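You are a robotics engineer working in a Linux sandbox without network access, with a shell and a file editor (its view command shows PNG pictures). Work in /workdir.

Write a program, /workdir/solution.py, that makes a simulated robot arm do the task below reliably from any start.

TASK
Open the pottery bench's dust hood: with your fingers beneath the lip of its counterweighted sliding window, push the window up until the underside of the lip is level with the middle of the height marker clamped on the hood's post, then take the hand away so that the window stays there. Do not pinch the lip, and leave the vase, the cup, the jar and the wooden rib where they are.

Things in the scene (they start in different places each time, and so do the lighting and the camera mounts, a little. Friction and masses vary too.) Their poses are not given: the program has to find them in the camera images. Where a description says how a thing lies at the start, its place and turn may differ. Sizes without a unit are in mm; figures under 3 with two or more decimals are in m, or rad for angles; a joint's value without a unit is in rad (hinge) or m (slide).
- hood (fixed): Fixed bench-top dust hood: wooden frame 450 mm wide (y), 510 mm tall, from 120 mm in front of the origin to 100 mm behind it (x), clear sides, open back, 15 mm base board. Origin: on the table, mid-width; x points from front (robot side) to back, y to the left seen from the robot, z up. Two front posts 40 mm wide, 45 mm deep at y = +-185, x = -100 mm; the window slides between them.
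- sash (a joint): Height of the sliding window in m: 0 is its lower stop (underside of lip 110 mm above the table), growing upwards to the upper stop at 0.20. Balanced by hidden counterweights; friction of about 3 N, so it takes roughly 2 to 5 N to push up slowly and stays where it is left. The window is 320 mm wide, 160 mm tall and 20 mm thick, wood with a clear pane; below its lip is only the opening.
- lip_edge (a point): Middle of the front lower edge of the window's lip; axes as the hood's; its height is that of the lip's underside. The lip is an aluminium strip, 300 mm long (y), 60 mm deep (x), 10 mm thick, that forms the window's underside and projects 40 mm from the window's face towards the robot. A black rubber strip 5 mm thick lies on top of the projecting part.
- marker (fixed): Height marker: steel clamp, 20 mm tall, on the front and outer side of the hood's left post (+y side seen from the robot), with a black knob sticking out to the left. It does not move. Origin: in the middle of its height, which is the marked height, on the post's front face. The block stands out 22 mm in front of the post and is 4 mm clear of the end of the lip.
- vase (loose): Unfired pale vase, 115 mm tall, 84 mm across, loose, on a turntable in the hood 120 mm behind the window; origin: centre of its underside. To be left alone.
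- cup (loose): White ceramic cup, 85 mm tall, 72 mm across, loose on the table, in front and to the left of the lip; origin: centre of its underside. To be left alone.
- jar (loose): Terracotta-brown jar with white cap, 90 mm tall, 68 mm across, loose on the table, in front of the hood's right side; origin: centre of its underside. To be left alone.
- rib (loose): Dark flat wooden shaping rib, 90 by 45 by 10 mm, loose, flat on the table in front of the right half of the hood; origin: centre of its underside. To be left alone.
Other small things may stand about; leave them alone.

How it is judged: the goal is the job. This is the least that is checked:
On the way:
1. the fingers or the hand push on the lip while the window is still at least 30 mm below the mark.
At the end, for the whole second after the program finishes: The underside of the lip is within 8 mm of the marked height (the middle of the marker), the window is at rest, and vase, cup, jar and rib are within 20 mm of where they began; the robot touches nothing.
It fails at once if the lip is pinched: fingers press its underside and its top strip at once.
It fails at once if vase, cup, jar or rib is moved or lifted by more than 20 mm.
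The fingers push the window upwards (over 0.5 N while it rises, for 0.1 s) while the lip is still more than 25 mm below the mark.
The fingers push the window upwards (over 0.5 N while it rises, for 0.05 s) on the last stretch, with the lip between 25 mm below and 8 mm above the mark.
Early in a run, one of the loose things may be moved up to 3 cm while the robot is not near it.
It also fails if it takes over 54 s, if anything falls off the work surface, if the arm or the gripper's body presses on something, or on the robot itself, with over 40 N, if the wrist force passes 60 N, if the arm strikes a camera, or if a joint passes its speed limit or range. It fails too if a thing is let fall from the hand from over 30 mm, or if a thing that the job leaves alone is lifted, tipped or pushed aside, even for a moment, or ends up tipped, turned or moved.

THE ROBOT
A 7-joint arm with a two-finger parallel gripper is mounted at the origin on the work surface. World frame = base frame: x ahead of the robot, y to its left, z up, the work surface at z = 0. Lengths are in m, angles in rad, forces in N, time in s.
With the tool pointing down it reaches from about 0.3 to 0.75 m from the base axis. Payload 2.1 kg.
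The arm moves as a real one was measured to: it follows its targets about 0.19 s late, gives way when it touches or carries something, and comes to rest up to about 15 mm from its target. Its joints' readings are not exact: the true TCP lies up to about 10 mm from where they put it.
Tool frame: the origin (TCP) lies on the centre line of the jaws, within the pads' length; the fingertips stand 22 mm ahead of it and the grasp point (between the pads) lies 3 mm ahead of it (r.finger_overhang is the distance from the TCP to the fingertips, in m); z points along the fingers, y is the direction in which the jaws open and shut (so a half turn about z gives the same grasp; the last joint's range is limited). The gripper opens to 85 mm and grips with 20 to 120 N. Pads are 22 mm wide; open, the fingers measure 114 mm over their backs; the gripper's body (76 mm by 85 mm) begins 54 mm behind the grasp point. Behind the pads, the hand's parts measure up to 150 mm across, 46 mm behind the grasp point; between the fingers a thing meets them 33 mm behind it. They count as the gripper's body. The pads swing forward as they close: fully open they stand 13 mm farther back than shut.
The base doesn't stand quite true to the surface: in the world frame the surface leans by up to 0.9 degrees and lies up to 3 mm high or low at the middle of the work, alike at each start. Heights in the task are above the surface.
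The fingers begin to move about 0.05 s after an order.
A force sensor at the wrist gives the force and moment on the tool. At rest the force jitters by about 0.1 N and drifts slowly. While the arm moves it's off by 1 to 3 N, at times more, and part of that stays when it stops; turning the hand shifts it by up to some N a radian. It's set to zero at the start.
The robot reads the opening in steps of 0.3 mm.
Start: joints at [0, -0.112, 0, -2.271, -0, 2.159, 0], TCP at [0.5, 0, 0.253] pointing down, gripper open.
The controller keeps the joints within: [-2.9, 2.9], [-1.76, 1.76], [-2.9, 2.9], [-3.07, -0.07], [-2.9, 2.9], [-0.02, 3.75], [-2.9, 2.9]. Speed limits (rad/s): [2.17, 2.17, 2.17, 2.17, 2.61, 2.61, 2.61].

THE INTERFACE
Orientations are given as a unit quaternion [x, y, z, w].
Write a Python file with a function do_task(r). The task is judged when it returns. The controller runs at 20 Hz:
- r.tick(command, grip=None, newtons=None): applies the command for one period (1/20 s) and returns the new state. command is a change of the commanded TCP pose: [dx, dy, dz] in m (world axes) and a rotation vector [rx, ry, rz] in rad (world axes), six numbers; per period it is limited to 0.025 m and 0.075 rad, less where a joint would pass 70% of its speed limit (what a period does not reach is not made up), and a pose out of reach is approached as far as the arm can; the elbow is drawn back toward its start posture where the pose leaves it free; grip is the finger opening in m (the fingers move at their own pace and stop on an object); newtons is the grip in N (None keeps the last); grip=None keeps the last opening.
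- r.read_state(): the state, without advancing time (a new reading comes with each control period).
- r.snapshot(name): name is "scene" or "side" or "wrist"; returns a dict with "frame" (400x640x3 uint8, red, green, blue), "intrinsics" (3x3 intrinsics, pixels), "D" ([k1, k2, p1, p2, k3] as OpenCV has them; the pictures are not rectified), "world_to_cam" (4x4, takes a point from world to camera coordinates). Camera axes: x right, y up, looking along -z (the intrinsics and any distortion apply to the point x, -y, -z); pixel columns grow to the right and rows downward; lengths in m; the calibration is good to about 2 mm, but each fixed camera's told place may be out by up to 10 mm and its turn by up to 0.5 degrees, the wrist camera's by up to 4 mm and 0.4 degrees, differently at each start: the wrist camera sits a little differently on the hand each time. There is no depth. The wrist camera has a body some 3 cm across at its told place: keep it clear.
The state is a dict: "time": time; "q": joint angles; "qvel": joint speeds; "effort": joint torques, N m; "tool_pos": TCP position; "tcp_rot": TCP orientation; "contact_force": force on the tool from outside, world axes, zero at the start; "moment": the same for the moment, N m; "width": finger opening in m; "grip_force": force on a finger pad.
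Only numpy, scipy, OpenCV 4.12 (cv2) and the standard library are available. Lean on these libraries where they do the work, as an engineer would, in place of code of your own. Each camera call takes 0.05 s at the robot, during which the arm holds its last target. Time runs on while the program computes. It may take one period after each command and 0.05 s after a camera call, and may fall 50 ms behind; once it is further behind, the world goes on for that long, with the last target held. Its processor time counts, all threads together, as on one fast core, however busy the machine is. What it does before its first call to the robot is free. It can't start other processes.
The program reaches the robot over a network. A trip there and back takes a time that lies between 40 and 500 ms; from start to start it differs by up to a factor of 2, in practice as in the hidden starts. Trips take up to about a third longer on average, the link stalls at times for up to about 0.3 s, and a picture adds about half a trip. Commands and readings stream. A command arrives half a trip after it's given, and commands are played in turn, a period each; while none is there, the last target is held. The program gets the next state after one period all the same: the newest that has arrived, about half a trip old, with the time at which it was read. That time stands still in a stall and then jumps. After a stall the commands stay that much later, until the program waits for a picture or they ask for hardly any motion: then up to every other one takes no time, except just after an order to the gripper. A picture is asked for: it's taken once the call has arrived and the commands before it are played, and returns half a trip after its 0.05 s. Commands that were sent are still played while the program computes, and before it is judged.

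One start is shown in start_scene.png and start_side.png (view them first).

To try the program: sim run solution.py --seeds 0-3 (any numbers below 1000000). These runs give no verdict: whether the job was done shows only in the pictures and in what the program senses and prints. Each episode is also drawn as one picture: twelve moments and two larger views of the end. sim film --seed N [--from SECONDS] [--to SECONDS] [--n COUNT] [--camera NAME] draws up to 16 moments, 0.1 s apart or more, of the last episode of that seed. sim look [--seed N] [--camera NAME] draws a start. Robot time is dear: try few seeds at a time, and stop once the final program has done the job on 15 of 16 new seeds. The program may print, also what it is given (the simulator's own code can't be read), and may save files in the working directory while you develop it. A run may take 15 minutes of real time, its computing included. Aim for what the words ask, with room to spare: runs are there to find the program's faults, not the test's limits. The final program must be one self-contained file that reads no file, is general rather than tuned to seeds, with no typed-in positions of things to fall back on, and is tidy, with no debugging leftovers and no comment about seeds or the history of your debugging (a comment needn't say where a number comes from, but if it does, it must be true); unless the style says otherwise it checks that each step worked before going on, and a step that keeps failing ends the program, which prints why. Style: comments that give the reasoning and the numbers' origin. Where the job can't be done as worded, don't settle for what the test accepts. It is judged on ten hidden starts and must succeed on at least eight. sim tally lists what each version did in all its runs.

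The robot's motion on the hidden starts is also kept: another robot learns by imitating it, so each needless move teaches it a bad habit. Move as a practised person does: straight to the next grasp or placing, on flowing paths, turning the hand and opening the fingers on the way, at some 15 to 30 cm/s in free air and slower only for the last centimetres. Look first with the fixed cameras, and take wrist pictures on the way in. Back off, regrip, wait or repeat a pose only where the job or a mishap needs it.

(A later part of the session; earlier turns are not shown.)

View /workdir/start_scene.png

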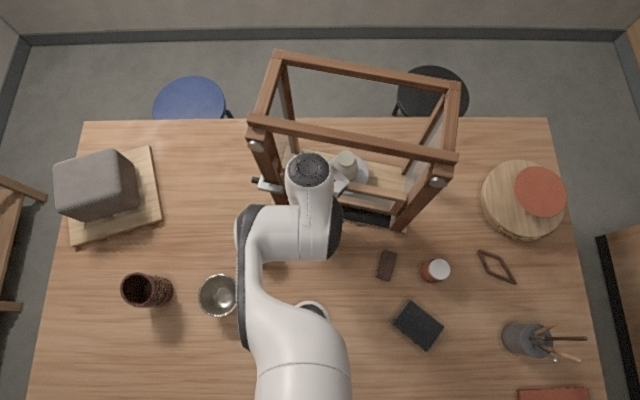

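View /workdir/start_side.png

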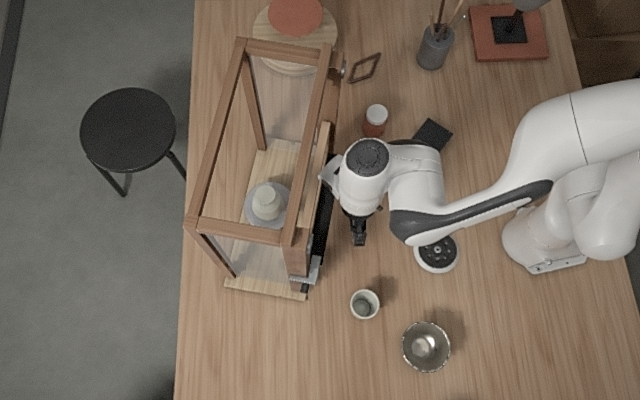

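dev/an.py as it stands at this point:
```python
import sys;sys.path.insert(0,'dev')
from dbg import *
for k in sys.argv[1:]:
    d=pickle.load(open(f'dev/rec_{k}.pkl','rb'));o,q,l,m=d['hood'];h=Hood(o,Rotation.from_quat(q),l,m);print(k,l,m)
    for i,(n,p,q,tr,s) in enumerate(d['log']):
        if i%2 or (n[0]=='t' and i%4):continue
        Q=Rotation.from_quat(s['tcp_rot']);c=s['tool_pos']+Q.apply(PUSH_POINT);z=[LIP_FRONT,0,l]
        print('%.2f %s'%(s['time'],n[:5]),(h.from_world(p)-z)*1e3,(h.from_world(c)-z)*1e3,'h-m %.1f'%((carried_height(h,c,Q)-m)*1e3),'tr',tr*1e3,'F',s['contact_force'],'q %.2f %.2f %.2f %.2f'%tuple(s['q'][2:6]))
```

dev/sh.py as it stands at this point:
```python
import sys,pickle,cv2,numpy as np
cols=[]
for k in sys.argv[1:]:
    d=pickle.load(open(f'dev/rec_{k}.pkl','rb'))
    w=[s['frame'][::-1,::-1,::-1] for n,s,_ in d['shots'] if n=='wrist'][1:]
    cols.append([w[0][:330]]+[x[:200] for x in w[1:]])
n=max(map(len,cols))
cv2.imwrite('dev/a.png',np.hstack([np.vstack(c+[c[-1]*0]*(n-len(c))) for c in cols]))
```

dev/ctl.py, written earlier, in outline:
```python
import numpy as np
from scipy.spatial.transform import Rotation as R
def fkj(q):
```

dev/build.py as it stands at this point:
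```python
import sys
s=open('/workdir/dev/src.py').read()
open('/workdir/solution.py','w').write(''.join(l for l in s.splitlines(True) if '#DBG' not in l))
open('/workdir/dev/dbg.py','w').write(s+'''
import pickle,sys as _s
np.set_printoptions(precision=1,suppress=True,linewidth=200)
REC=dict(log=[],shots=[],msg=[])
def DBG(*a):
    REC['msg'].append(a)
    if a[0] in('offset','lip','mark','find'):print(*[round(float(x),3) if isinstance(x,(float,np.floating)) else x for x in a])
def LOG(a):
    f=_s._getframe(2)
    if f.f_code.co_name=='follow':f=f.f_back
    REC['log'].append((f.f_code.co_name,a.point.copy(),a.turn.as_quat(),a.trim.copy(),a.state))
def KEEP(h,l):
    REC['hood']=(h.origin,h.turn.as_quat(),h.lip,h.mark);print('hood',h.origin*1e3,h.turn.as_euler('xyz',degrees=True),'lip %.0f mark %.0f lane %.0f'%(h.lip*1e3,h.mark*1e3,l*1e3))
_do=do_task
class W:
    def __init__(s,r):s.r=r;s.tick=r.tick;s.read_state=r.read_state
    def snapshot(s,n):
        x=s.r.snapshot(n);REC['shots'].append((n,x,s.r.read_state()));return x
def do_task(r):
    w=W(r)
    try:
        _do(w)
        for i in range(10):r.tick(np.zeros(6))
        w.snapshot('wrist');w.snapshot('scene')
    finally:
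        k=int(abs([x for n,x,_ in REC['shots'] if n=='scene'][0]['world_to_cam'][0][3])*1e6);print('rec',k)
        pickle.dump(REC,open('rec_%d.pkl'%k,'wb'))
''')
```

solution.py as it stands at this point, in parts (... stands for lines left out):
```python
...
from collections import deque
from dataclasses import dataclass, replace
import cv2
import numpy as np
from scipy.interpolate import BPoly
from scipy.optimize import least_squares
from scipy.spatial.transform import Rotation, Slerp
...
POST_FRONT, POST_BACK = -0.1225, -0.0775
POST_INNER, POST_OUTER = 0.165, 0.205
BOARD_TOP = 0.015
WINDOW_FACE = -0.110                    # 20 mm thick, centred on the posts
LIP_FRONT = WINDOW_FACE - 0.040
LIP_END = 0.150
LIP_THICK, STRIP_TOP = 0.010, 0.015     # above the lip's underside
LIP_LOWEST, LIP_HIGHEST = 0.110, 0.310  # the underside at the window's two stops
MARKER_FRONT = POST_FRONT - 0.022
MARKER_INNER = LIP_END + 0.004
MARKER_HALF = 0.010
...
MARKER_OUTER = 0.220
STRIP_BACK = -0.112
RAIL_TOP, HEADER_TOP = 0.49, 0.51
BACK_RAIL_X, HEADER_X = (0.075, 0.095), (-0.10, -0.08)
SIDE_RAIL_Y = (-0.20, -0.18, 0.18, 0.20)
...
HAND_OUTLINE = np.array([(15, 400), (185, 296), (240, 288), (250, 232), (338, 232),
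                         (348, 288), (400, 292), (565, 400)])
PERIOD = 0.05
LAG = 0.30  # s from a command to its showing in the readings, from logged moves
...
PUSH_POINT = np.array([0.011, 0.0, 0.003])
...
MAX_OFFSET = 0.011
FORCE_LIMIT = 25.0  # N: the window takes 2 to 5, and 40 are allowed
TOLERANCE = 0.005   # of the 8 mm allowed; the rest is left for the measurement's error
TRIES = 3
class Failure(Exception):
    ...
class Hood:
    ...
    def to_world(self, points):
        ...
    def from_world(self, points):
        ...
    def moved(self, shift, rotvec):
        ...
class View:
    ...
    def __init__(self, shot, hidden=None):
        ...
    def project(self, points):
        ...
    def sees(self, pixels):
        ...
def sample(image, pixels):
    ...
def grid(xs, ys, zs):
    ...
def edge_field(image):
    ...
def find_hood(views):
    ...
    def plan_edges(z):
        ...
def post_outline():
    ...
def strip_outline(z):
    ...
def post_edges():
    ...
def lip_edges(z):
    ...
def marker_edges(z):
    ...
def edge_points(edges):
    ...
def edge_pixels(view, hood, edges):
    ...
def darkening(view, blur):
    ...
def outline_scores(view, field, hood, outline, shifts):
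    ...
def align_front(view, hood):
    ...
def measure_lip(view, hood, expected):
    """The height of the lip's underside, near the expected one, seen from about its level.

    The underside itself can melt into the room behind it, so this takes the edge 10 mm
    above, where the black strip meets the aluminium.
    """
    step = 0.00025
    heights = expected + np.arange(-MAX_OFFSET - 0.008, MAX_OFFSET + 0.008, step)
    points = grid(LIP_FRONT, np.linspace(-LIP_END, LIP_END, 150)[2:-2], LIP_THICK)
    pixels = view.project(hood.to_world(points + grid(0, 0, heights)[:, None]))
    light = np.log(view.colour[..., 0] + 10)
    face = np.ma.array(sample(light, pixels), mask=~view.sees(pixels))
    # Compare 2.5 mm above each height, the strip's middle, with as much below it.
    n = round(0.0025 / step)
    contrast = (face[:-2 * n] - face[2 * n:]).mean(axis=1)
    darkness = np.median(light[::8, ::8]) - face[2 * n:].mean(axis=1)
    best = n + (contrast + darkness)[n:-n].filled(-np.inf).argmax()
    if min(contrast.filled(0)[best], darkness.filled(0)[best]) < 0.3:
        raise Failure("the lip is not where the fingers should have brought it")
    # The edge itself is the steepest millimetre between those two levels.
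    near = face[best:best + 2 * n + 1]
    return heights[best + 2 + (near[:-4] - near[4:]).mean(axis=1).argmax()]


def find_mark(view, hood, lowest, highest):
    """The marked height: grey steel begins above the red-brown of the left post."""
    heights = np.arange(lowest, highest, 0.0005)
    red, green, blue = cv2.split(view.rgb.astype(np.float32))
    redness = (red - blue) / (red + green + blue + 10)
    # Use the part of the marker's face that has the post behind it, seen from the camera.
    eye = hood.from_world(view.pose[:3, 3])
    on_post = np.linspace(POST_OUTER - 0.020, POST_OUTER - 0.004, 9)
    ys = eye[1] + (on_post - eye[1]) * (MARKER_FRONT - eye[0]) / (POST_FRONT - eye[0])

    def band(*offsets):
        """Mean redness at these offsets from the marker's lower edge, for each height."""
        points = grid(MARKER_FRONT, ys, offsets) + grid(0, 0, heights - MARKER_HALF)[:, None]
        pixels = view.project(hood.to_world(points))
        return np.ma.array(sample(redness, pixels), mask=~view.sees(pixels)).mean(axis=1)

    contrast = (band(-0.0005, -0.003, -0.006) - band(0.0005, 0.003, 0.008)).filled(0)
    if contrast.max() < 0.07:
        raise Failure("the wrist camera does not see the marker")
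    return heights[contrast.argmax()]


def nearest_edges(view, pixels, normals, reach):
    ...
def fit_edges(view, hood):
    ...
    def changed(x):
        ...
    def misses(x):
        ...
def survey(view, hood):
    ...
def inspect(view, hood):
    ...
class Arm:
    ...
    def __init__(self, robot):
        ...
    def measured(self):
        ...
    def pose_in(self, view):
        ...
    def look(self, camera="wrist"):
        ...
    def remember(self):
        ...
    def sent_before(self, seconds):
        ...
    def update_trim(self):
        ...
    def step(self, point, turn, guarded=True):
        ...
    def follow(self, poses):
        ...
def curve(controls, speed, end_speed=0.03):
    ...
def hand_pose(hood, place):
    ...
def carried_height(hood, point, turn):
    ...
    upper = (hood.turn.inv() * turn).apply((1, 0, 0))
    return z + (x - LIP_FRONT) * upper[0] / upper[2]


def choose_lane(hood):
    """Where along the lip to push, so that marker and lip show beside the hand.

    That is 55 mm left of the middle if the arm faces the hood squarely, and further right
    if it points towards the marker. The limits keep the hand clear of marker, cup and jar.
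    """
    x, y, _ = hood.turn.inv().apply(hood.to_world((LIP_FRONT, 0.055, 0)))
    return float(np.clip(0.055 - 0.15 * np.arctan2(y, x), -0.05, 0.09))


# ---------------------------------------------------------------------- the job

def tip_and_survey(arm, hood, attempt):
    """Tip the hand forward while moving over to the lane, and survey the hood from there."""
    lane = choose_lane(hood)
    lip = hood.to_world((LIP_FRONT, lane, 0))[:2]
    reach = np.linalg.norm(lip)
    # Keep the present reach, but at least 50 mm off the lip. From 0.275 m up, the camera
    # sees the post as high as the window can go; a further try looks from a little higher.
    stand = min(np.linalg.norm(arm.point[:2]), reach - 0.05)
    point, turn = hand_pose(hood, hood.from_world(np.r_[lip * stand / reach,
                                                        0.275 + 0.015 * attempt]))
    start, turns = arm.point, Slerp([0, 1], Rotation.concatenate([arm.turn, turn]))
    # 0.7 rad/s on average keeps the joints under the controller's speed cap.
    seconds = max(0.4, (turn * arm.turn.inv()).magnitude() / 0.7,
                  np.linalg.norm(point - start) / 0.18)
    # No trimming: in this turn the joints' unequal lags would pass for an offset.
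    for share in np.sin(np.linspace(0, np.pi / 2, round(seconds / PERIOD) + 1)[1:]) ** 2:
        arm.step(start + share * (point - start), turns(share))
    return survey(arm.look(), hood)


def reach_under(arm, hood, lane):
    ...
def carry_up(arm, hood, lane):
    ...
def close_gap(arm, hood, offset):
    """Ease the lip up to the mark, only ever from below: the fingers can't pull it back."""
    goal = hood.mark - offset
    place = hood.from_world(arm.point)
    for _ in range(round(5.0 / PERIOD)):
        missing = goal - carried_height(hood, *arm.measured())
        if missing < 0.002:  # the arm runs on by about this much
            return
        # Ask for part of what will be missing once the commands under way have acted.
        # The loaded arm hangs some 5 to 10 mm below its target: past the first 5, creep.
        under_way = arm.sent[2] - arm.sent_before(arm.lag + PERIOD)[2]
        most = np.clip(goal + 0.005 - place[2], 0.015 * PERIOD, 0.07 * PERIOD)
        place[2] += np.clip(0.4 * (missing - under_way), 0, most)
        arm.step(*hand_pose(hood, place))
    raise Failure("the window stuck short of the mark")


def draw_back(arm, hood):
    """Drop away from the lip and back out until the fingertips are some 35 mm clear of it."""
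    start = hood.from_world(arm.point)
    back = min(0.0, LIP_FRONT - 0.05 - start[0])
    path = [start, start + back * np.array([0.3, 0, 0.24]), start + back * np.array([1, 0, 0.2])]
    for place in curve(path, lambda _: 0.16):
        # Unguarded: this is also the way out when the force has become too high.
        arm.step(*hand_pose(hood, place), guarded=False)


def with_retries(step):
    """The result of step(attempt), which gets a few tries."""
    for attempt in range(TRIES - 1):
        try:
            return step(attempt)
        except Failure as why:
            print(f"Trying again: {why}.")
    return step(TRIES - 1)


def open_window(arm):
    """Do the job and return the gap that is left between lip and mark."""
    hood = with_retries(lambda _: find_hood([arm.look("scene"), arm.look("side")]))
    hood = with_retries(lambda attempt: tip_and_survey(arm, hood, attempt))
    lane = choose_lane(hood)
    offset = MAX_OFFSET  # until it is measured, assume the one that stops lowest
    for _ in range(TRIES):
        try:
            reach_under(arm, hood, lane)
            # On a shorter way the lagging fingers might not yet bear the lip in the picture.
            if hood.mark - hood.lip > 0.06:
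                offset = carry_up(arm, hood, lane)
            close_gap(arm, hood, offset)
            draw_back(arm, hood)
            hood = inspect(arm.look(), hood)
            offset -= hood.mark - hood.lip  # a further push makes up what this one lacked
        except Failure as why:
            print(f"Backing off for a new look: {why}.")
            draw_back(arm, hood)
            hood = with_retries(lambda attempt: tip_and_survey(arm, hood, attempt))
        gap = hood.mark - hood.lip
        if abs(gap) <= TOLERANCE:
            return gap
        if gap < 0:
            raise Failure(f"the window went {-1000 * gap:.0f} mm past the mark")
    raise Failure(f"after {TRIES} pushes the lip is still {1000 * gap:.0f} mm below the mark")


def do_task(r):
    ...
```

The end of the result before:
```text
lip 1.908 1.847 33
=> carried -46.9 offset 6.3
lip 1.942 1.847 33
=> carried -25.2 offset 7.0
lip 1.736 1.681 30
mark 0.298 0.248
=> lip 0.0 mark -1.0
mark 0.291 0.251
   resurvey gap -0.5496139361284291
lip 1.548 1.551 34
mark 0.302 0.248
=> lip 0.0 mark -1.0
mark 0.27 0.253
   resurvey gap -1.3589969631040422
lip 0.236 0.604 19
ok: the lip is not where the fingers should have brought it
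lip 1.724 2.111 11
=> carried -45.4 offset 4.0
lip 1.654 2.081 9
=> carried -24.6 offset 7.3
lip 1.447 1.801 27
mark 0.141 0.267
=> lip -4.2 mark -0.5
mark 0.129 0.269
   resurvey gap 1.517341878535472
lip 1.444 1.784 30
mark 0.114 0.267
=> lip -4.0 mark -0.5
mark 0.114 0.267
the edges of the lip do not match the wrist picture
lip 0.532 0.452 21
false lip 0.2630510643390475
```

```bash
cd /workdir; python3 - <<'E'
s=open('dev/src.py').read()
def rep(a,b,n=1):
    global s
    assert s.count(a)==n,a
    s=s.replace(a,b)
rep('darkness.filled(0)[best]) < 0.3:','darkness.filled(0)[best]) < 0.7:  # a factor of 2')
rep('contrast.max() < 0.07:','contrast.max() < 0.05:  # a marker gives 0.1 to 0.3')
rep('def tip_and_survey(arm, hood, attempt):','def tip_and_survey(arm, hood):')
rep('''    point, turn = hand_pose(hood, hood.from_world(np.r_[lip * stand / reach,
                                                        0.275 + 0.015 * attempt]))
''','''    height = max(0.275, arm.point[2] + 0.025)
    point, turn = hand_pose(hood, hood.from_world(np.r_[lip * stand / reach, height]))
''')
rep('lambda attempt: tip_and_survey(arm, hood, attempt)','lambda: tip_and_survey(arm, hood)',2)
rep('lambda _: find_hood','lambda: find_hood')
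rep('step(attempt), which','step(), which');rep('for attempt in range(TRIES - 1)','for _ in range(TRIES - 1)');rep('return step(attempt)','return step()');rep('step(TRIES - 1)','step()')
rep('''    for place in curve(path, lambda _: 0.16):
        # Unguarded: this is also the way out when the force has become too high.
        arm.step(*hand_pose(hood, place), guarded=False)
''','''    # Unguarded: this is also the way out when the force has become too high.
    for place in curve(path, lambda _: 0.16):
        arm.step(*hand_pose(hood, place), guarded=False)
    for _ in range(round(2.0 / PERIOD)):
        if hood.from_world(arm.measured()[0])[0] < LIP_FRONT - 0.03:
            return
        arm.update_trim()
        arm.step(arm.point, arm.turn, guarded=False)
    raise Failure("the hand did not come away from the lip")
''')
open('dev/src.py','w').write(s)
E
python3 dev/build.py; sim run dev/dbg.py --seeds 2-4; ks=$(ls rec_*.pkl | sed 's/[^0-9]//g'); mv rec_*.pkl dev/; python3 dev/an.py 15103 18711; python3 dev/sh.py $ks
```

View /workdir/dev/a.png

```text
seed 2: ran (8.72 s, 0.15 s of it while the program computed)
  peaks (forces smoothed over 0.04 s; joint_speed as a share of its limit): {'wrist_N': 6.6, 'joint_speed': 0.62}
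  printed:
    find 0.582
    mark 0.206 0.217
    hood [699.9   5.6  12.4] [  0.2  -0.7 -10.8] lip 118 mark 219 lane 3
    lip 2.013 2.359 34
    offset 6.75
    lip 2.009 2.343 21
    mark 0.275 0.218
    Done: the lip's underside is +0.3 mm from the mark.
    rec 15103
seed 3: ran (8.07 s, 0.13 s of it while the program computed)
  peaks (forces smoothed over 0.04 s; joint_speed as a share of its limit): {'wrist_N': 6.08, 'joint_speed': 0.62}
  printed:
    find 0.64
    mark 0.178 0.252
    hood [ 705.8 -107.1    1.5] [-0.7 -0.1  1.3] lip 141 mark 250 lane 73
    lip 2.01 2.323 20
    offset 2.25
    lip 1.982 2.348 21
    mark 0.179 0.25
    Done: the lip's underside is +0.0 mm from the mark.
    rec 47705
seed 4: ran (8.77 s, 0.12 s of it while the program computed)
  peaks (forces smoothed over 0.04 s; joint_speed as a share of its limit): {'wrist_N': 6.41, 'joint_speed': 0.63}
  printed:
    find 0.568
    mark 0.131 0.261
    hood [772.3  25.5   9.1] [ -0.2  -0.8 -11. ] lip 135 mark 264 lane 1
    lip 1.31 1.487 37
    offset 2.25
    lip 1.15 1.29 21
    mark 0.165 0.263
    Done: the lip's underside is +0.3 mm from the mark.
    rec 18711
seed 2 drawn, picture: /workdir/pics/film_10_2.png
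seed 3 drawn, picture: /workdir/pics/film_10_3.png
seed 4 drawn, picture: /workdir/pics/film_10_4.png
3 run
15103 0.11766313951278863 0.21851655931349606
0.57 tip_a [-31.1 -39.9 123.5] [-30.9 -40.1 123.4] h-m 2676.4 tr [0. 0. 0.] F [ 0.1 -0.2 -0.1] q 0.00 -2.27 0.00 2.16
0.77 tip_a [-34.5 -36.4 126. ] [-30.8 -40.1 123.4] h-m 2759.3 tr [0. 0. 0.] F [-0.3 -0.4 -0.6] q -0.00 -2.27 -0.00 2.16
0.97 tip_a [-41.7 -29.1 131.2] [-21.7 -38.1 124.1] h-m -391.2 tr [0. 0. 0.] F [ 0.3 -0.1  1.6] q 0.00 -2.30 0.00 2.24
1.17 tip_a [-50.6 -20.  137.7] [-18.1 -31.2 126.3] h-m -61.7 tr [0. 0. 0.] F [ 0.2 -0.9  0.1] q 0.00 -2.43 0.02 2.45
1.37 tip_a [-59.  -11.5 143.7] [-24.8 -20.3 134.5] h-m -23.0 tr [0. 0. 0.] F [-0.2 -0.9 -1.5] q 0.01 -2.61 0.06 2.74
1.57 tip_a [-64.5  -5.9 147.7] [-40.2 -10.8 141.9] h-m -14.9 tr [0. 0. 0.] F [-0.8  0.8  0.3] q 0.01 -2.81 0.10 3.07
1.98 reach [-65.7  -4.4 146.2] [-61.3  -3.8 144.4] h-m -16.7 tr [-0.7 -0.4  0.3] F [-0.5  0.3 -0.3] q 0.01 -2.96 0.13 3.39
2.09 reach [-65.1  -3.7 133.7] [-60.9  -4.4 145.1] h-m -15.3 tr [-1.6 -0.6  1.1] F [ 0.2 -0.1 -0.1] q 0.01 -2.96 0.13 3.39
2.19 reach [-63.9  -2.5 112.8] [-60.8  -5.2 145.5] h-m -14.4 tr [-2.5 -0.2  1.7] F [0.3 0.2 0.8] q -0.00 -2.97 0.14 3.40
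2.28 reach [-62.1  -1.3  90.9] [-61.7  -5.9 143. ] h-m -17.0 tr [-3.1  0.4  2.1] F [ 1.  -0.5  1.5] q -0.02 -2.97 0.14 3.43
2.38 reach [-59.7  -0.1  69.1] [-64.6  -6.2 130.5] h-m -33.6 tr [-3.2  0.9  2.5] F [-2.  -0.6  0.7] q -0.04 -2.98 0.14 3.46
2.48 reach [-56.3   1.   47.4] [-67.3  -5.7 111.1] h-m -59.4 tr [-2.6  1.2  2.7] F [-0.5 -0.4  0.7] q -0.06 -2.99 0.13 3.49
2.58 reach [-51.   2.  26.] [-69.3  -4.6  89.4] h-m -88.2 tr [-1.2  1.5  2.9] F [-0.8  0.5  0.4] q -0.08 -2.98 0.11 3.51
2.68 reach [-42.1   2.8   6. ] [-68.5  -3.2  68.3] h-m -113.6 tr [0.5 1.7 3.1] F [-1.9 -0.2 -0.7] q -0.10 -2.96 0.09 3.53
2.78 reach [-29.1   3.3  -7.8] [-63.9  -1.5  48.5] h-m -132.7 tr [1.9 1.9 3.3] F [-0.8  1.  -2.1] q -0.11 -2.93 0.05 3.55
2.89 reach [-15.5   3.4 -13.4] [-54.4   0.8  28.6] h-m -144.6 tr [2.3 2.  3.4] F [-2.   0.7 -0.8] q -0.12 -2.89 0.02 3.56
2.98 reach [ -5.2   3.4 -14.9] [-42.8   3.2  14.4] h-m -144.9 tr [1.6 2.1 3.2] F [-0.1 -0.  -0.3] q -0.13 -2.84 0.00 3.57
3.08 reach [ -0.    3.4 -15. ] [-27.9   4.7   3.1] h-m -136.2 tr [-0.1  2.   2.3] F [ 0.6  0.6 -0.8] q -0.13 -2.79 -0.01 3.58
3.18 reach [ -0.    3.4 -15. ] [-14.4   4.5  -4.3] h-m -124.8 tr [-1.9  2.   0.6] F [ 1.1 -0.6 -0.1] q -0.13 -2.74 -0.02 3.59
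3.27 reach [ -0.    3.4 -15. ] [-6.1  3.5 -8.7] h-m -117.8 tr [-2.7  2.2 -0.7] F [ 0.9 -0.2 -1. ] q -0.13 -2.72 -0.02 3.60
3.38 carry [ 0.   3.4 -8.5] [ -2.6   2.2 -12.5] h-m -116.9 tr [-2.7  2.5 -0.9] F [ 0.3 -0.4  0.1] q -0.13 -2.71 -0.02 3.61
3.48 carry [-0.   3.4 -0.5] [ -2.7   2.2 -14.4] h-m -118.8 tr [-2.1  2.9 -0.2] F [-0.3 -0.1 -0.4] q -0.12 -2.70 -0.02 3.62
3.58 carry [ 0.   3.4 10. ] [ -1.9   3.4 -12.7] h-m -116.1 tr [-1.1  2.8  0. ] F [ 0.2 -0.1  0.1] q -0.12 -2.70 -0.02 3.63
3.68 carry [-0.   3.4 26. ] [-0.4  4.9 -9.3] h-m -110.6 tr [-1.   2.4 -0.8] F [-0.6 -1.2 -0. ] q -0.12 -2.70 -0.02 3.63
3.79 carry [-0.   3.4 42. ] [-0.1  5.  -6. ] h-m -107.0 tr [-1.5  2.1 -1.1] F [-1.8 -0.6 -5.9] q -0.12 -2.71 -0.02 3.64
3.89 carry [ 0.   3.4 58. ] [-0.   5.1  0.2] h-m -100.7 tr [-1.8  1.8 -1. ] F [-2.1 -0.3 -5.5] q -0.12 -2.71 -0.02 3.64
3.99 carry [ 0.   3.4 73. ] [ 0.1  5.3 10.9] h-m -89.8 tr [-1.9  1.6 -1. ] F [-1.5  0.2 -6.4] q -0.12 -2.73 -0.02 3.64
4.08 carry [ 0.   3.4 83.7] [ 0.2  5.4 23.8] h-m -76.8 tr [-1.8  1.4 -1. ] F [-1.8 -1.7 -6.5] q -0.12 -2.74 -0.02 3.64
4.31 close [ 0.   3.4 89.4] [ 0.4  5.8 57.2] h-m -43.2 tr [-1.7  1.3 -1. ] F [-1.6 -0.2 -3.8] q -0.12 -2.77 -0.01 3.64
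4.41 close [ 0.   3.4 96.4] [ 0.4  5.9 66.8] h-m -33.6 tr [-1.7  1.3 -1. ] F [-2.2 -0.1 -4. ] q -0.12 -2.78 -0.01 3.64
4.51 close [ 0.   3.4 99.9] [ 0.5  6.1 72.8] h-m -27.5 tr [-1.7  1.3 -1. ] F [-2.8  0.5 -3.4] q -0.12 -2.78 -0.00 3.64
4.61 close [  0.    3.4 101.4] [ 0.5  6.1 77.5] h-m -22.8 tr [-1.7  1.3 -1. ] F [-1.7 -1.  -3.7] q -0.11 -2.78 0.00 3.63
4.71 close [  0.    3.4 102.3] [ 0.6  6.2 81.6] h-m -18.7 tr [-1.7  1.3 -1. ] F [-1.7 -1.  -3.4] q -0.11 -2.78 0.01 3.62
4.73 close [  0.    3.4 103.8] [ 0.5  6.2 82.5] h-m -17.9 tr [-1.7  1.3 -1. ] F [-1.  -0.6 -3.3] q -0.11 -2.78 0.01 3.62
4.91 close [  0.    3.4 105. ] [ 0.6  6.2 87.2] h-m -13.1 tr [-1.7  1.3 -1. ] F [-1.4 -0.6 -4.1] q -0.11 -2.79 0.02 3.61
5.01 close [  0.    3.4 105. ] [ 0.6  6.2 88.6] h-m -11.7 tr [-1.7  1.3 -1. ] F [-1.3 -0.5 -4.2] q -0.11 -2.79 0.02 3.60
5.11 close [  0.    3.4 105.1] [ 0.6  6.2 89.4] h-m -10.9 tr [-1.7  1.3 -1. ] F [-1.2 -0.6 -4.3] q -0.10 -2.79 0.02 3.60
5.21 close [  0.    3.4 105.5] [ 0.6  6.2 90.1] h-m -10.2 tr [-1.7  1.3 -1. ] F [-1.4 -0.6 -4. ] q -0.10 -2.79 0.02 3.60
5.32 close [  0.    3.4 106. ] [ 0.6  6.2 90.7] h-m -9.6 tr [-1.7  1.3 -1. ] F [-1.2 -0.1 -4.1] q -0.10 -2.79 0.02 3.60
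5.41 close [  0.    3.4 106.8] [ 0.6  6.2 91. ] h-m -9.3 tr [-1.7  1.3 -1. ] F [-1.6  0.  -3.7] q -0.10 -2.79 0.02 3.60
5.51 close [  0.    3.4 107.2] [ 0.6  6.2 91.3] h-m -9.0 tr [-1.7  1.3 -1. ] F [-1.7 -0.3 -3.7] q -0.09 -2.79 0.02 3.60
5.60 close [  0.    3.4 107.2] [ 0.6  6.2 91.5] h-m -8.8 tr [-1.7  1.3 -1. ] F [-1.4  0.  -3.8] q -0.09 -2.79 0.02 3.60
5.72 draw_ [ -2.    3.4 105.8] [ 0.6  6.3 92. ] h-m -8.2 tr [-1.7  1.3 -1. ] F [-1.1 -0.4 -3.7] q -0.09 -2.79 0.02 3.59
5.81 draw_ [-13.3   3.4 100.5] [ 0.6  6.2 92.5] h-m -7.7 tr [-1.7  1.3 -1. ] F [-1.4 -0.3 -3.9] q -0.09 -2.79 0.02 3.59
5.90 draw_ [-28.7   3.4  97.5] [ 0.6  6.3 93. ] h-m -7.3 tr [-1.7  1.3 -1. ] F [-1.4 -0.4 -3.6] q -0.08 -2.79 0.02 3.59
6.01 draw_ [-41.    3.4  97. ] [ 0.2  6.3 93. ] h-m -7.6 tr [-1.7  1.3 -1. ] F [-0.1 -0.5 -1. ] q -0.08 -2.79 0.02 3.59
6.11 draw_ [-48.9   3.4  97.2] [-2.8  7.2 93.3] h-m -10.3 tr [-1.7  1.3 -1. ] F [ 0.9 -0.3  0.3] q -0.08 -2.80 0.02 3.59
6.21 draw_ [-50.    3.4  97.2] [-11.8   8.1  91.4] h-m -21.2 tr [-2.4  0.8  0.3] F [ 0.2  0.2 -0.6] q -0.07 -2.82 0.02 3.59
6.31 draw_ [-50.    3.4  97.2] [-23.8   8.4  89.4] h-m -35.4 tr [-3.2 -0.2  2.3] F [-0.1  0.7 -0.6] q -0.06 -2.85 0.03 3.59
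6.41 draw_ [-50.    3.4  97.2] [-34.4   8.2  89.9] h-m -45.7 tr [-3.6 -1.   3.5] F [-0.9 -0.3 -0.6] q -0.05 -2.88 0.03 3.59
18711 0.13524190792815502 0.2643893862748564
0.58 tip_a [-97.9 -75.2 109.8] [-97.9 -75.4 109.7] h-m 8894.0 tr [0. 0. 0.] F [ 0.2 -0.1 -0. ] q -0.00 -2.27 0.00 2.16
0.78 tip_a [-99.1 -70.3 112.3] [-97.9 -75.4 109.7] h-m 8853.5 tr [0. 0. 0.] F [ 0.1 -0.  -0.2] q 0.00 -2.27 -0.00 2.16
0.97 tip_a [-101.5  -60.3  117.5] [-91.1 -74.1 110.7] h-m -3840.9 tr [0. 0. 0.] F [ 0.5 -0.2 -0.7] q 0.00 -2.28 0.00 2.20
1.18 tip_a [-104.5  -47.7  124. ] [-80.9 -65.9 112. ] h-m -497.4 tr [0. 0. 0.] F [0.3 0.5 0. ] q 0.00 -2.38 0.02 2.39
1.39 tip_a [-107.3  -36.   130.1] [-80.3 -51.  119.4] h-m -211.7 tr [0. 0. 0.] F [ 1.   0.8 -2.1] q 0.01 -2.55 0.06 2.69
1.59 tip_a [-109.2  -28.3  134.1] [-88.9 -38.  126.9] h-m -137.6 tr [0. 0. 0.] F [-0.3 -0.7 -0.1] q 0.01 -2.72 0.11 3.00
2.03 reach [-108.7  -25.9  132.8] [-107.2  -25.9  133.9] h-m -100.5 tr [-0.7 -0.   0.1] F [-0.   0.1 -0.5] q -0.01 -2.89 0.14 3.39
2.13 reach [-104.   -23.3  121.5] [-106.9  -26.3  134.4] h-m -99.0 tr [-1.1 -0.   0.3] F [ 0.   0.3 -0.1] q -0.01 -2.89 0.14 3.39
2.23 reach [-96.  -19.1 102.5] [-106.4  -26.9  134.9] h-m -97.8 tr [-1.6  0.2  0.3] F [ 0.1  0.3 -0.1] q -0.02 -2.89 0.14 3.40
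2.32 reach [-87.6 -14.9  82.6] [-105.5  -26.8  133.9] h-m -97.1 tr [-2.   0.5  0.3] F [-0.8  0.8  0.9] q -0.03 -2.89 0.14 3.41
2.42 reach [-78.8 -10.9  62.9] [-103.3  -25.7  126.2] h-m -101.5 tr [-2.5  0.8  0.2] F [ 0.1 -0.6  0.9] q -0.06 -2.89 0.14 3.46
2.53 reach [-69.4  -7.2  43.3] [-100.8  -22.7  109.3] h-m -115.8 tr [-2.6  1.1  0.3] F [-1.5  0.1  0.6] q -0.10 -2.89 0.10 3.53
2.62 reach [-59.   -3.8  24.2] [-97.  -19.3  90.3] h-m -133.6 tr [-1.6  1.3  0.8] F [-0.8 -0.2  1. ] q -0.12 -2.87 0.06 3.57
2.73 reach [-46.5  -1.1   6.4] [-89.1 -14.7  67.1] h-m -153.5 tr [-0.   1.4  1.5] F [ 0.3  0.3 -0.1] q -0.12 -2.83 0.03 3.60
2.83 reach [-31.9   0.5  -6.8] [-78.9  -9.7  47.5] h-m -166.5 tr [1.3 1.4 2.2] F [ 0.9  0.6 -0.3] q -0.13 -2.79 0.01 3.61
2.92 reach [-17.7   1.  -13. ] [-67.5  -5.   31. ] h-m -173.3 tr [1.7 1.3 2.4] F [0.2 2.1 1.2] q -0.13 -2.74 -0.00 3.62
3.02 reach [ -6.6   1.1 -14.8] [-52.5  -2.1  15.4] h-m -173.8 tr [1.4 1.  2.2] F [-0.3  0.5 -1.5] q -0.13 -2.68 -0.02 3.62
3.13 reach [  0.    1.1 -15. ] [-34.6  -1.2   2.7] h-m -166.2 tr [0.6 1.3 1.4] F [0.3 2.  0.5] q -0.12 -2.61 -0.02 3.62
3.22 reach [  0.    1.1 -15. ] [-21.8  -1.4  -3.8] h-m -157.9 tr [-0.3  2.   0.2] F [ 1.5  0.8 -0.1] q -0.12 -2.57 -0.03 3.62
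3.33 reach [  0.    1.1 -15. ] [-9.1 -1.9 -9.1] h-m -148.4 tr [-0.8  2.7 -0.9] F [ 2.  -0.7  0.3] q -0.12 -2.53 -0.03 3.63
3.42 carry [ -0.    1.1 -12.5] [ -3.2  -1.5 -12.4] h-m -145.0 tr [-0.8  3.2 -1.3] F [ 2.1 -0.6 -0.8] q -0.11 -2.51 -0.03 3.63
3.52 carry [ 0.   1.1 -4.5] [ -1.9  -0.2 -14.6] h-m -145.8 tr [-0.5  3.3 -0.8] F [ 0.1  0.1 -0.3] q -0.11 -2.50 -0.03 3.64
3.63 carry [-0.   1.1  3.5] [ -2.1   1.6 -15.1] h-m -146.6 tr [ 0.2  3.  -0.5] F [ 0.   0.5 -1.2] q -0.11 -2.50 -0.03 3.64
3.73 carry [ 0.   1.1 18. ] [ -1.2   3.2 -12.5] h-m -143.0 tr [ 0.4  2.6 -0.6] F [0.6 0.1 0.1] q -0.10 -2.50 -0.03 3.65
3.83 carry [-0.   1.1 34. ] [ 0.4  4.1 -8.2] h-m -136.9 tr [ 0.2  2.1 -0.9] F [-0.1 -0.1 -0.8] q -0.10 -2.50 -0.03 3.66
3.93 carry [ 0.   1.1 50. ] [ 1.4  4.4 -3.1] h-m -130.8 tr [-0.4  1.7 -0.9] F [-0.8 -0.1 -5.6] q -0.10 -2.51 -0.03 3.67
3.97 carry [-0.   1.1 66. ] [ 1.5  4.4 -1.3] h-m -128.9 tr [-0.9  1.3 -0.8] F [-2.2 -0.5 -6.3] q -0.10 -2.51 -0.03 3.67
3.97 carry [-0.   1.1 82. ] [ 1.5  4.4 -1.3] h-m -128.9 tr [-1.3  1.  -0.8] F [-2.2 -0.5 -6.3] q -0.10 -2.51 -0.03 3.67
4.23 carry [ 0.   1.1 97.6] [ 1.8  4.6 27.7] h-m -99.7 tr [-1.5  0.7 -0.8] F [-2.3 -0.5 -5.1] q -0.10 -2.53 -0.03 3.64
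4.33 carry [  0.    1.1 109.5] [ 1.8  4.6 38.3] h-m -89.1 tr [-1.7  0.2 -0.8] F [-2.3 -0.1 -4.9] q -0.10 -2.54 -0.03 3.62
4.42 carry [ -0.    1.1 114.1] [ 1.9  4.7 47.7] h-m -79.6 tr [-1.9 -0.2 -0.8] F [-2.4 -0.2 -4.9] q -0.10 -2.54 -0.03 3.60
4.85 close [ -0.    1.1 121.1] [ 2.1  4.8 99.1] h-m -28.1 tr [-1.9 -0.2 -0.8] F [-0.6  1.3 -1.7] q -0.10 -2.55 -0.02 3.46
4.96 close [ -0.    1.1 128.1] [  2.1   4.8 105.1] h-m -22.0 tr [-1.9 -0.2 -0.8] F [-1.6  1.  -3.2] q -0.10 -2.55 -0.02 3.46
5.06 close [ -0.    1.1 131.4] [  2.    4.8 107.6] h-m -19.6 tr [-1.9 -0.2 -0.8] F [ 0.   1.6 -4.4] q -0.10 -2.55 -0.02 3.45
5.16 close [ -0.    1.1 131.4] [  1.8   4.6 110.8] h-m -16.6 tr [-1.9 -0.2 -0.8] F [ 0.2  1.4 -4.5] q -0.09 -2.55 -0.01 3.44
5.26 close [ -0.    1.1 132.3] [  1.5   4.6 115. ] h-m -12.6 tr [-1.9 -0.2 -0.8] F [ 0.8  0.3 -3.8] q -0.09 -2.55 0.00 3.43
5.36 close [ -0.    1.1 133.8] [  1.6   4.5 118.7] h-m -8.9 tr [-1.9 -0.2 -0.8] F [-0.5  1.2 -3.4] q -0.09 -2.55 0.01 3.42
5.46 close [ -0.    1.1 135.3] [  1.5   4.6 121. ] h-m -6.7 tr [-1.9 -0.2 -0.8] F [ 0.1  0.8 -3.6] q -0.09 -2.55 0.01 3.42
5.55 close [ -0.    1.1 135.5] [  1.5   4.5 122.1] h-m -5.6 tr [-1.9 -0.2 -0.8] F [ 0.2  0.9 -3.5] q -0.08 -2.55 0.01 3.42
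5.66 close [ -0.    1.1 135.5] [  1.4   4.5 123.1] h-m -4.7 tr [-1.9 -0.2 -0.8] F [ 0.2  1.3 -3.7] q -0.08 -2.55 0.01 3.42
5.75 close [ -0.    1.1 135.6] [  1.4   4.4 123.7] h-m -4.1 tr [-1.9 -0.2 -0.8] F [ 0.4  0.9 -3.4] q -0.08 -2.55 0.02 3.41
5.83 draw_ [ -6.3   1.1 131.6] [  1.3   4.4 124.2] h-m -3.6 tr [-1.9 -0.2 -0.8] F [ 0.2  0.7 -3.3] q -0.08 -2.55 0.02 3.41
5.95 draw_ [-21.    1.1 126.9] [  1.3   4.4 124.5] h-m -3.3 tr [-1.9 -0.2 -0.8] F [-0.1  0.8 -3.4] q -0.07 -2.55 0.02 3.41
6.04 draw_ [-35.4   1.1 125.4] [  1.1   4.5 124.4] h-m -3.6 tr [-1.9 -0.2 -0.8] F [ 0.6  0.1 -0.8] q -0.07 -2.55 0.02 3.41
6.14 draw_ [-45.5   1.1 125.4] [ -2.1   4.4 123.9] h-m -7.3 tr [-1.9 -0.2 -0.8] F [ 1.4 -0.  -1.1] q -0.07 -2.56 0.02 3.41
6.26 draw_ [-50.    1.1 125.6] [-13.3   4.9 121.2] h-m -21.0 tr [-1.9 -0.2 -0.8] F [ 0.4  0.  -0.4] q -0.06 -2.59 0.02 3.42
6.34 draw_ [-50.    1.1 125.6] [-23.5   5.5 119.6] h-m -32.7 tr [-2.5 -1.2  1.1] F [-0.8  0.3 -1. ] q -0.05 -2.62 0.02 3.43
```

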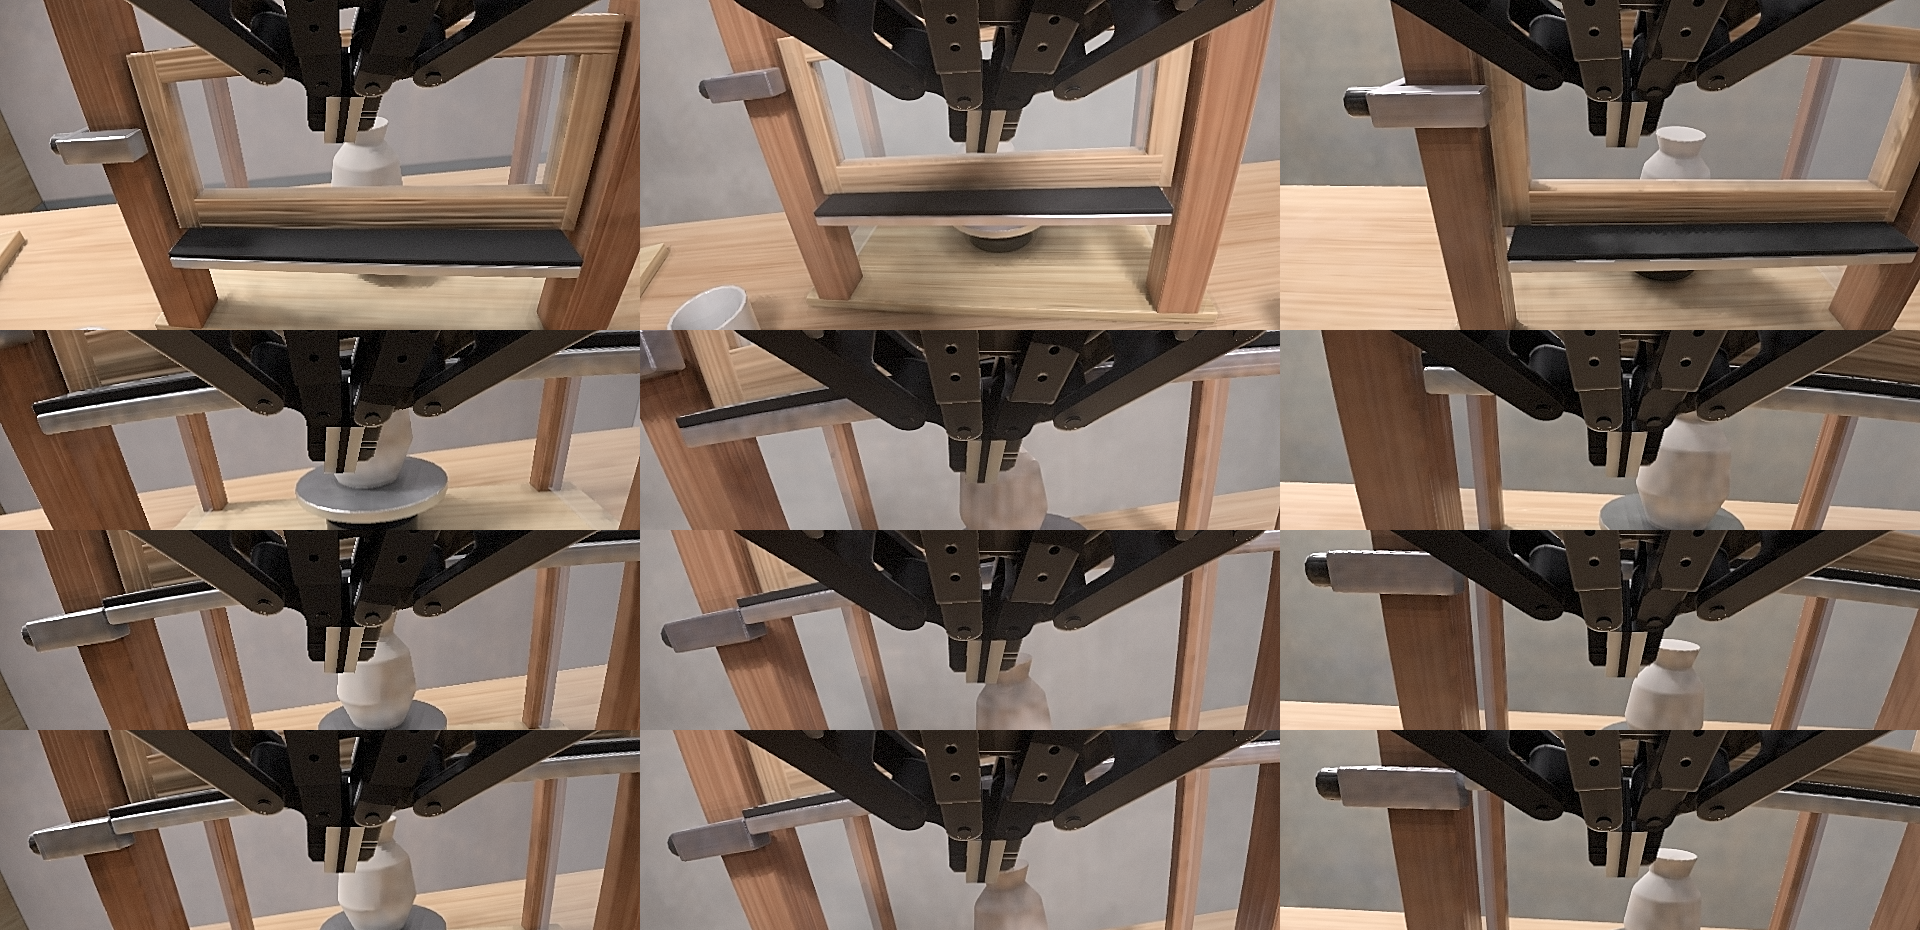

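```bash
cd /workdir; python3 - <<'E'
s=open('dev/src.py').read()
def rep(a,b,n=1):
    global s
    assert s.count(a)==n,a
    s=s.replace(a,b)
rep('''        if missing < 0.002:  # the arm runs on by about this much
            return
        # Ask for part of what will be missing once the commands under way have acted.
        # The loaded arm hangs some 5 to 10 mm below its target: past the first 5, creep.
''','''        if missing < run_on:
            return
        # Ask for part of what will be missing once the commands under way have acted,
        # and a little more, lest the last millimetres drag. The loaded arm hangs some
        # 5 to 15 mm below its target, so past the first 5 the target only creeps.
''')
rep('0.4 * (missing - under_way)','0.4 * (missing - under_way + run_on)')
rep('''    goal = hood.mark - offset
''','''    goal = hood.mark - offset
    run_on = 0.0025  # about what the arm still rises after the order to draw back
''')
rep('That is 55 mm','That is 45 mm');rep('(LIP_FRONT, 0.055, 0)','(LIP_FRONT, 0.045, 0)');rep('0.055 - 0.15 * np.arctan2(y, x), -0.05, 0.09','0.045 - 0.14 * np.arctan2(y, x), -0.05, 0.08')
rep('''            offset -= hood.mark - hood.lip  # a further push makes up what this one lacked
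''','')
rep('''mm past the mark")
''','''mm past the mark")
        offset -= TOLERANCE  # it lacks at least this much, so aim that much higher
''')
open('dev/src.py','w').write(s)
E
python3 dev/build.py
cat > dev/mock.py <<'E'
import sys;sys.path[:0]=['dev','.']
import ctl,itertools,numpy as np,solution as S
from scipy.spatial.transform import Rotation as R
np.set_printoptions(precision=2,suppress=True,linewidth=200)
class Rb:
    def __init__(s,k):s.q=[ctl.q0]*7;s.t=0;s.f=[];s.k=k
    def read_state(s):
        p,M,_=ctl.fkj(s.q[-7]);return dict(time=s.t,tool_pos=p,tcp_rot=R.from_matrix(M).as_quat(),contact_force=np.zeros(3))
    def tick(s,d,**k):
        q,f=ctl.step(s.q[-1],d,s.k,clip=False);s.q.append(q);s.f.append(f);s.t+=.05;return s.read_state()
    def snapshot(s,n):return dict(world_to_cam=np.eye(4))
S.Arm.look=lambda s:None;S.survey=lambda v,h:h;S.Arm.pose_in=lambda s,v:s.measured();S.measure_lip=lambda v,h,e:e
for x,y,yaw in itertools.product((.67,.72,.78),(-.12,0,.11),(-.24,.24)):
    A=[]
    for k,m in((0,.21),(.03,.29)):
        r=Rb(k);a=S.Arm(r);h=S.Hood(np.array([x,y,0]),R.from_euler('z',yaw),.11,m);l=S.choose_lane(h)
        S.tip_and_survey(a,h);S.reach_under(a,h,l);S.close_gap(a,h,S.carry_up(a,h,l));S.draw_back(a,h);Q=np.array(r.q)
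        A.append([max(r.f),Q[:,5].max(),-Q[:,3].min(),abs(Q[:,2]).max(),l])
    print(x,y,yaw,np.max(A,0))
E
python3 dev/mock.py
cp dev/dbg.py dev/fault.py; cat >> dev/fault.py <<'E'
_ts,_cu,_n=tip_and_survey,carry_up,[0,0]
def tip_and_survey(a,h):
    h=_ts(a,h);_n[0]+=1
    return h.moved((-.025,0,0),(0,0,0)) if _n[0]==1 else h   # fingers miss the lip
def carry_up(a,h,l):
    return _cu(a,h,l)+.007                                     # then stop 7 mm short
E
sim run dev/fault.py --seeds 5; rm -f rec_*.pkl
```

```text
0.67 -0.12 -0.24 [0.59 3.63 3.   0.04 0.02]
0.67 -0.12 0.24 [0.6  3.62 3.06 0.25 0.08]
0.67 0 -0.24 [ 0.61  3.62  3.03  0.15 -0.01]
0.67 0 0.24 [0.59 3.62 3.07 0.03 0.08]
0.67 0.11 -0.24 [ 0.61  3.63  3.01  0.32 -0.04]
0.67 0.11 0.24 [0.58 3.63 3.02 0.15 0.05]
0.72 -0.12 -0.24 [0.6  3.67 2.91 0.04 0.02]
0.72 -0.12 0.24 [0.63 3.65 2.92 0.26 0.08]
0.72 0 -0.24 [ 0.63  3.66  2.91  0.15 -0.01]
0.72 0 0.24 [0.63 3.65 2.94 0.02 0.08]
0.72 0.11 -0.24 [ 0.63  3.67  2.91  0.33 -0.03]
0.72 0.11 0.24 [0.6  3.67 2.91 0.15 0.05]
0.78 -0.12 -0.24 [0.63 3.68 2.91 0.03 0.02]
0.78 -0.12 0.24 [0.63 3.68 2.9  0.23 0.08]
0.78 0 -0.24 [ 0.63  3.68  2.9   0.14 -0.01]
0.78 0 0.24 [0.63 3.68 2.91 0.03 0.08]
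0.78 0.11 -0.24 [ 0.63  3.68  2.9   0.28 -0.03]
0.78 0.11 0.24 [0.6  3.68 2.91 0.14 0.05]
seed 5: ran (15.91 s, 0.19 s of it while the program computed)
  peaks (forces smoothed over 0.04 s; joint_speed as a share of its limit): {'wrist_N': 6.46, 'joint_speed': 0.63}
  printed:
    find 0.618
    mark 0.152 0.234
    hood [729.8  35.9   7.8] [ 0.1 -0.6 -6. ] lip 110 mark 234 lane 8
    lip 0.179 0.539 28
    Backing off for a new look: the lip is not where the fingers should have brought it.
    mark 0.214 0.237
    lip 1.643 1.686 45
    offset 5.0
    lip 1.451 1.597 28
    mark 0.214 0.237
    offset 0.0
    lip 1.522 1.635 33
    mark 0.214 0.237
    Done: the lip's underside is -1.5 mm from the mark.
    rec 77438
seed 5 drawn, picture: /workdir/pics/film_11_5.png
1 run
```

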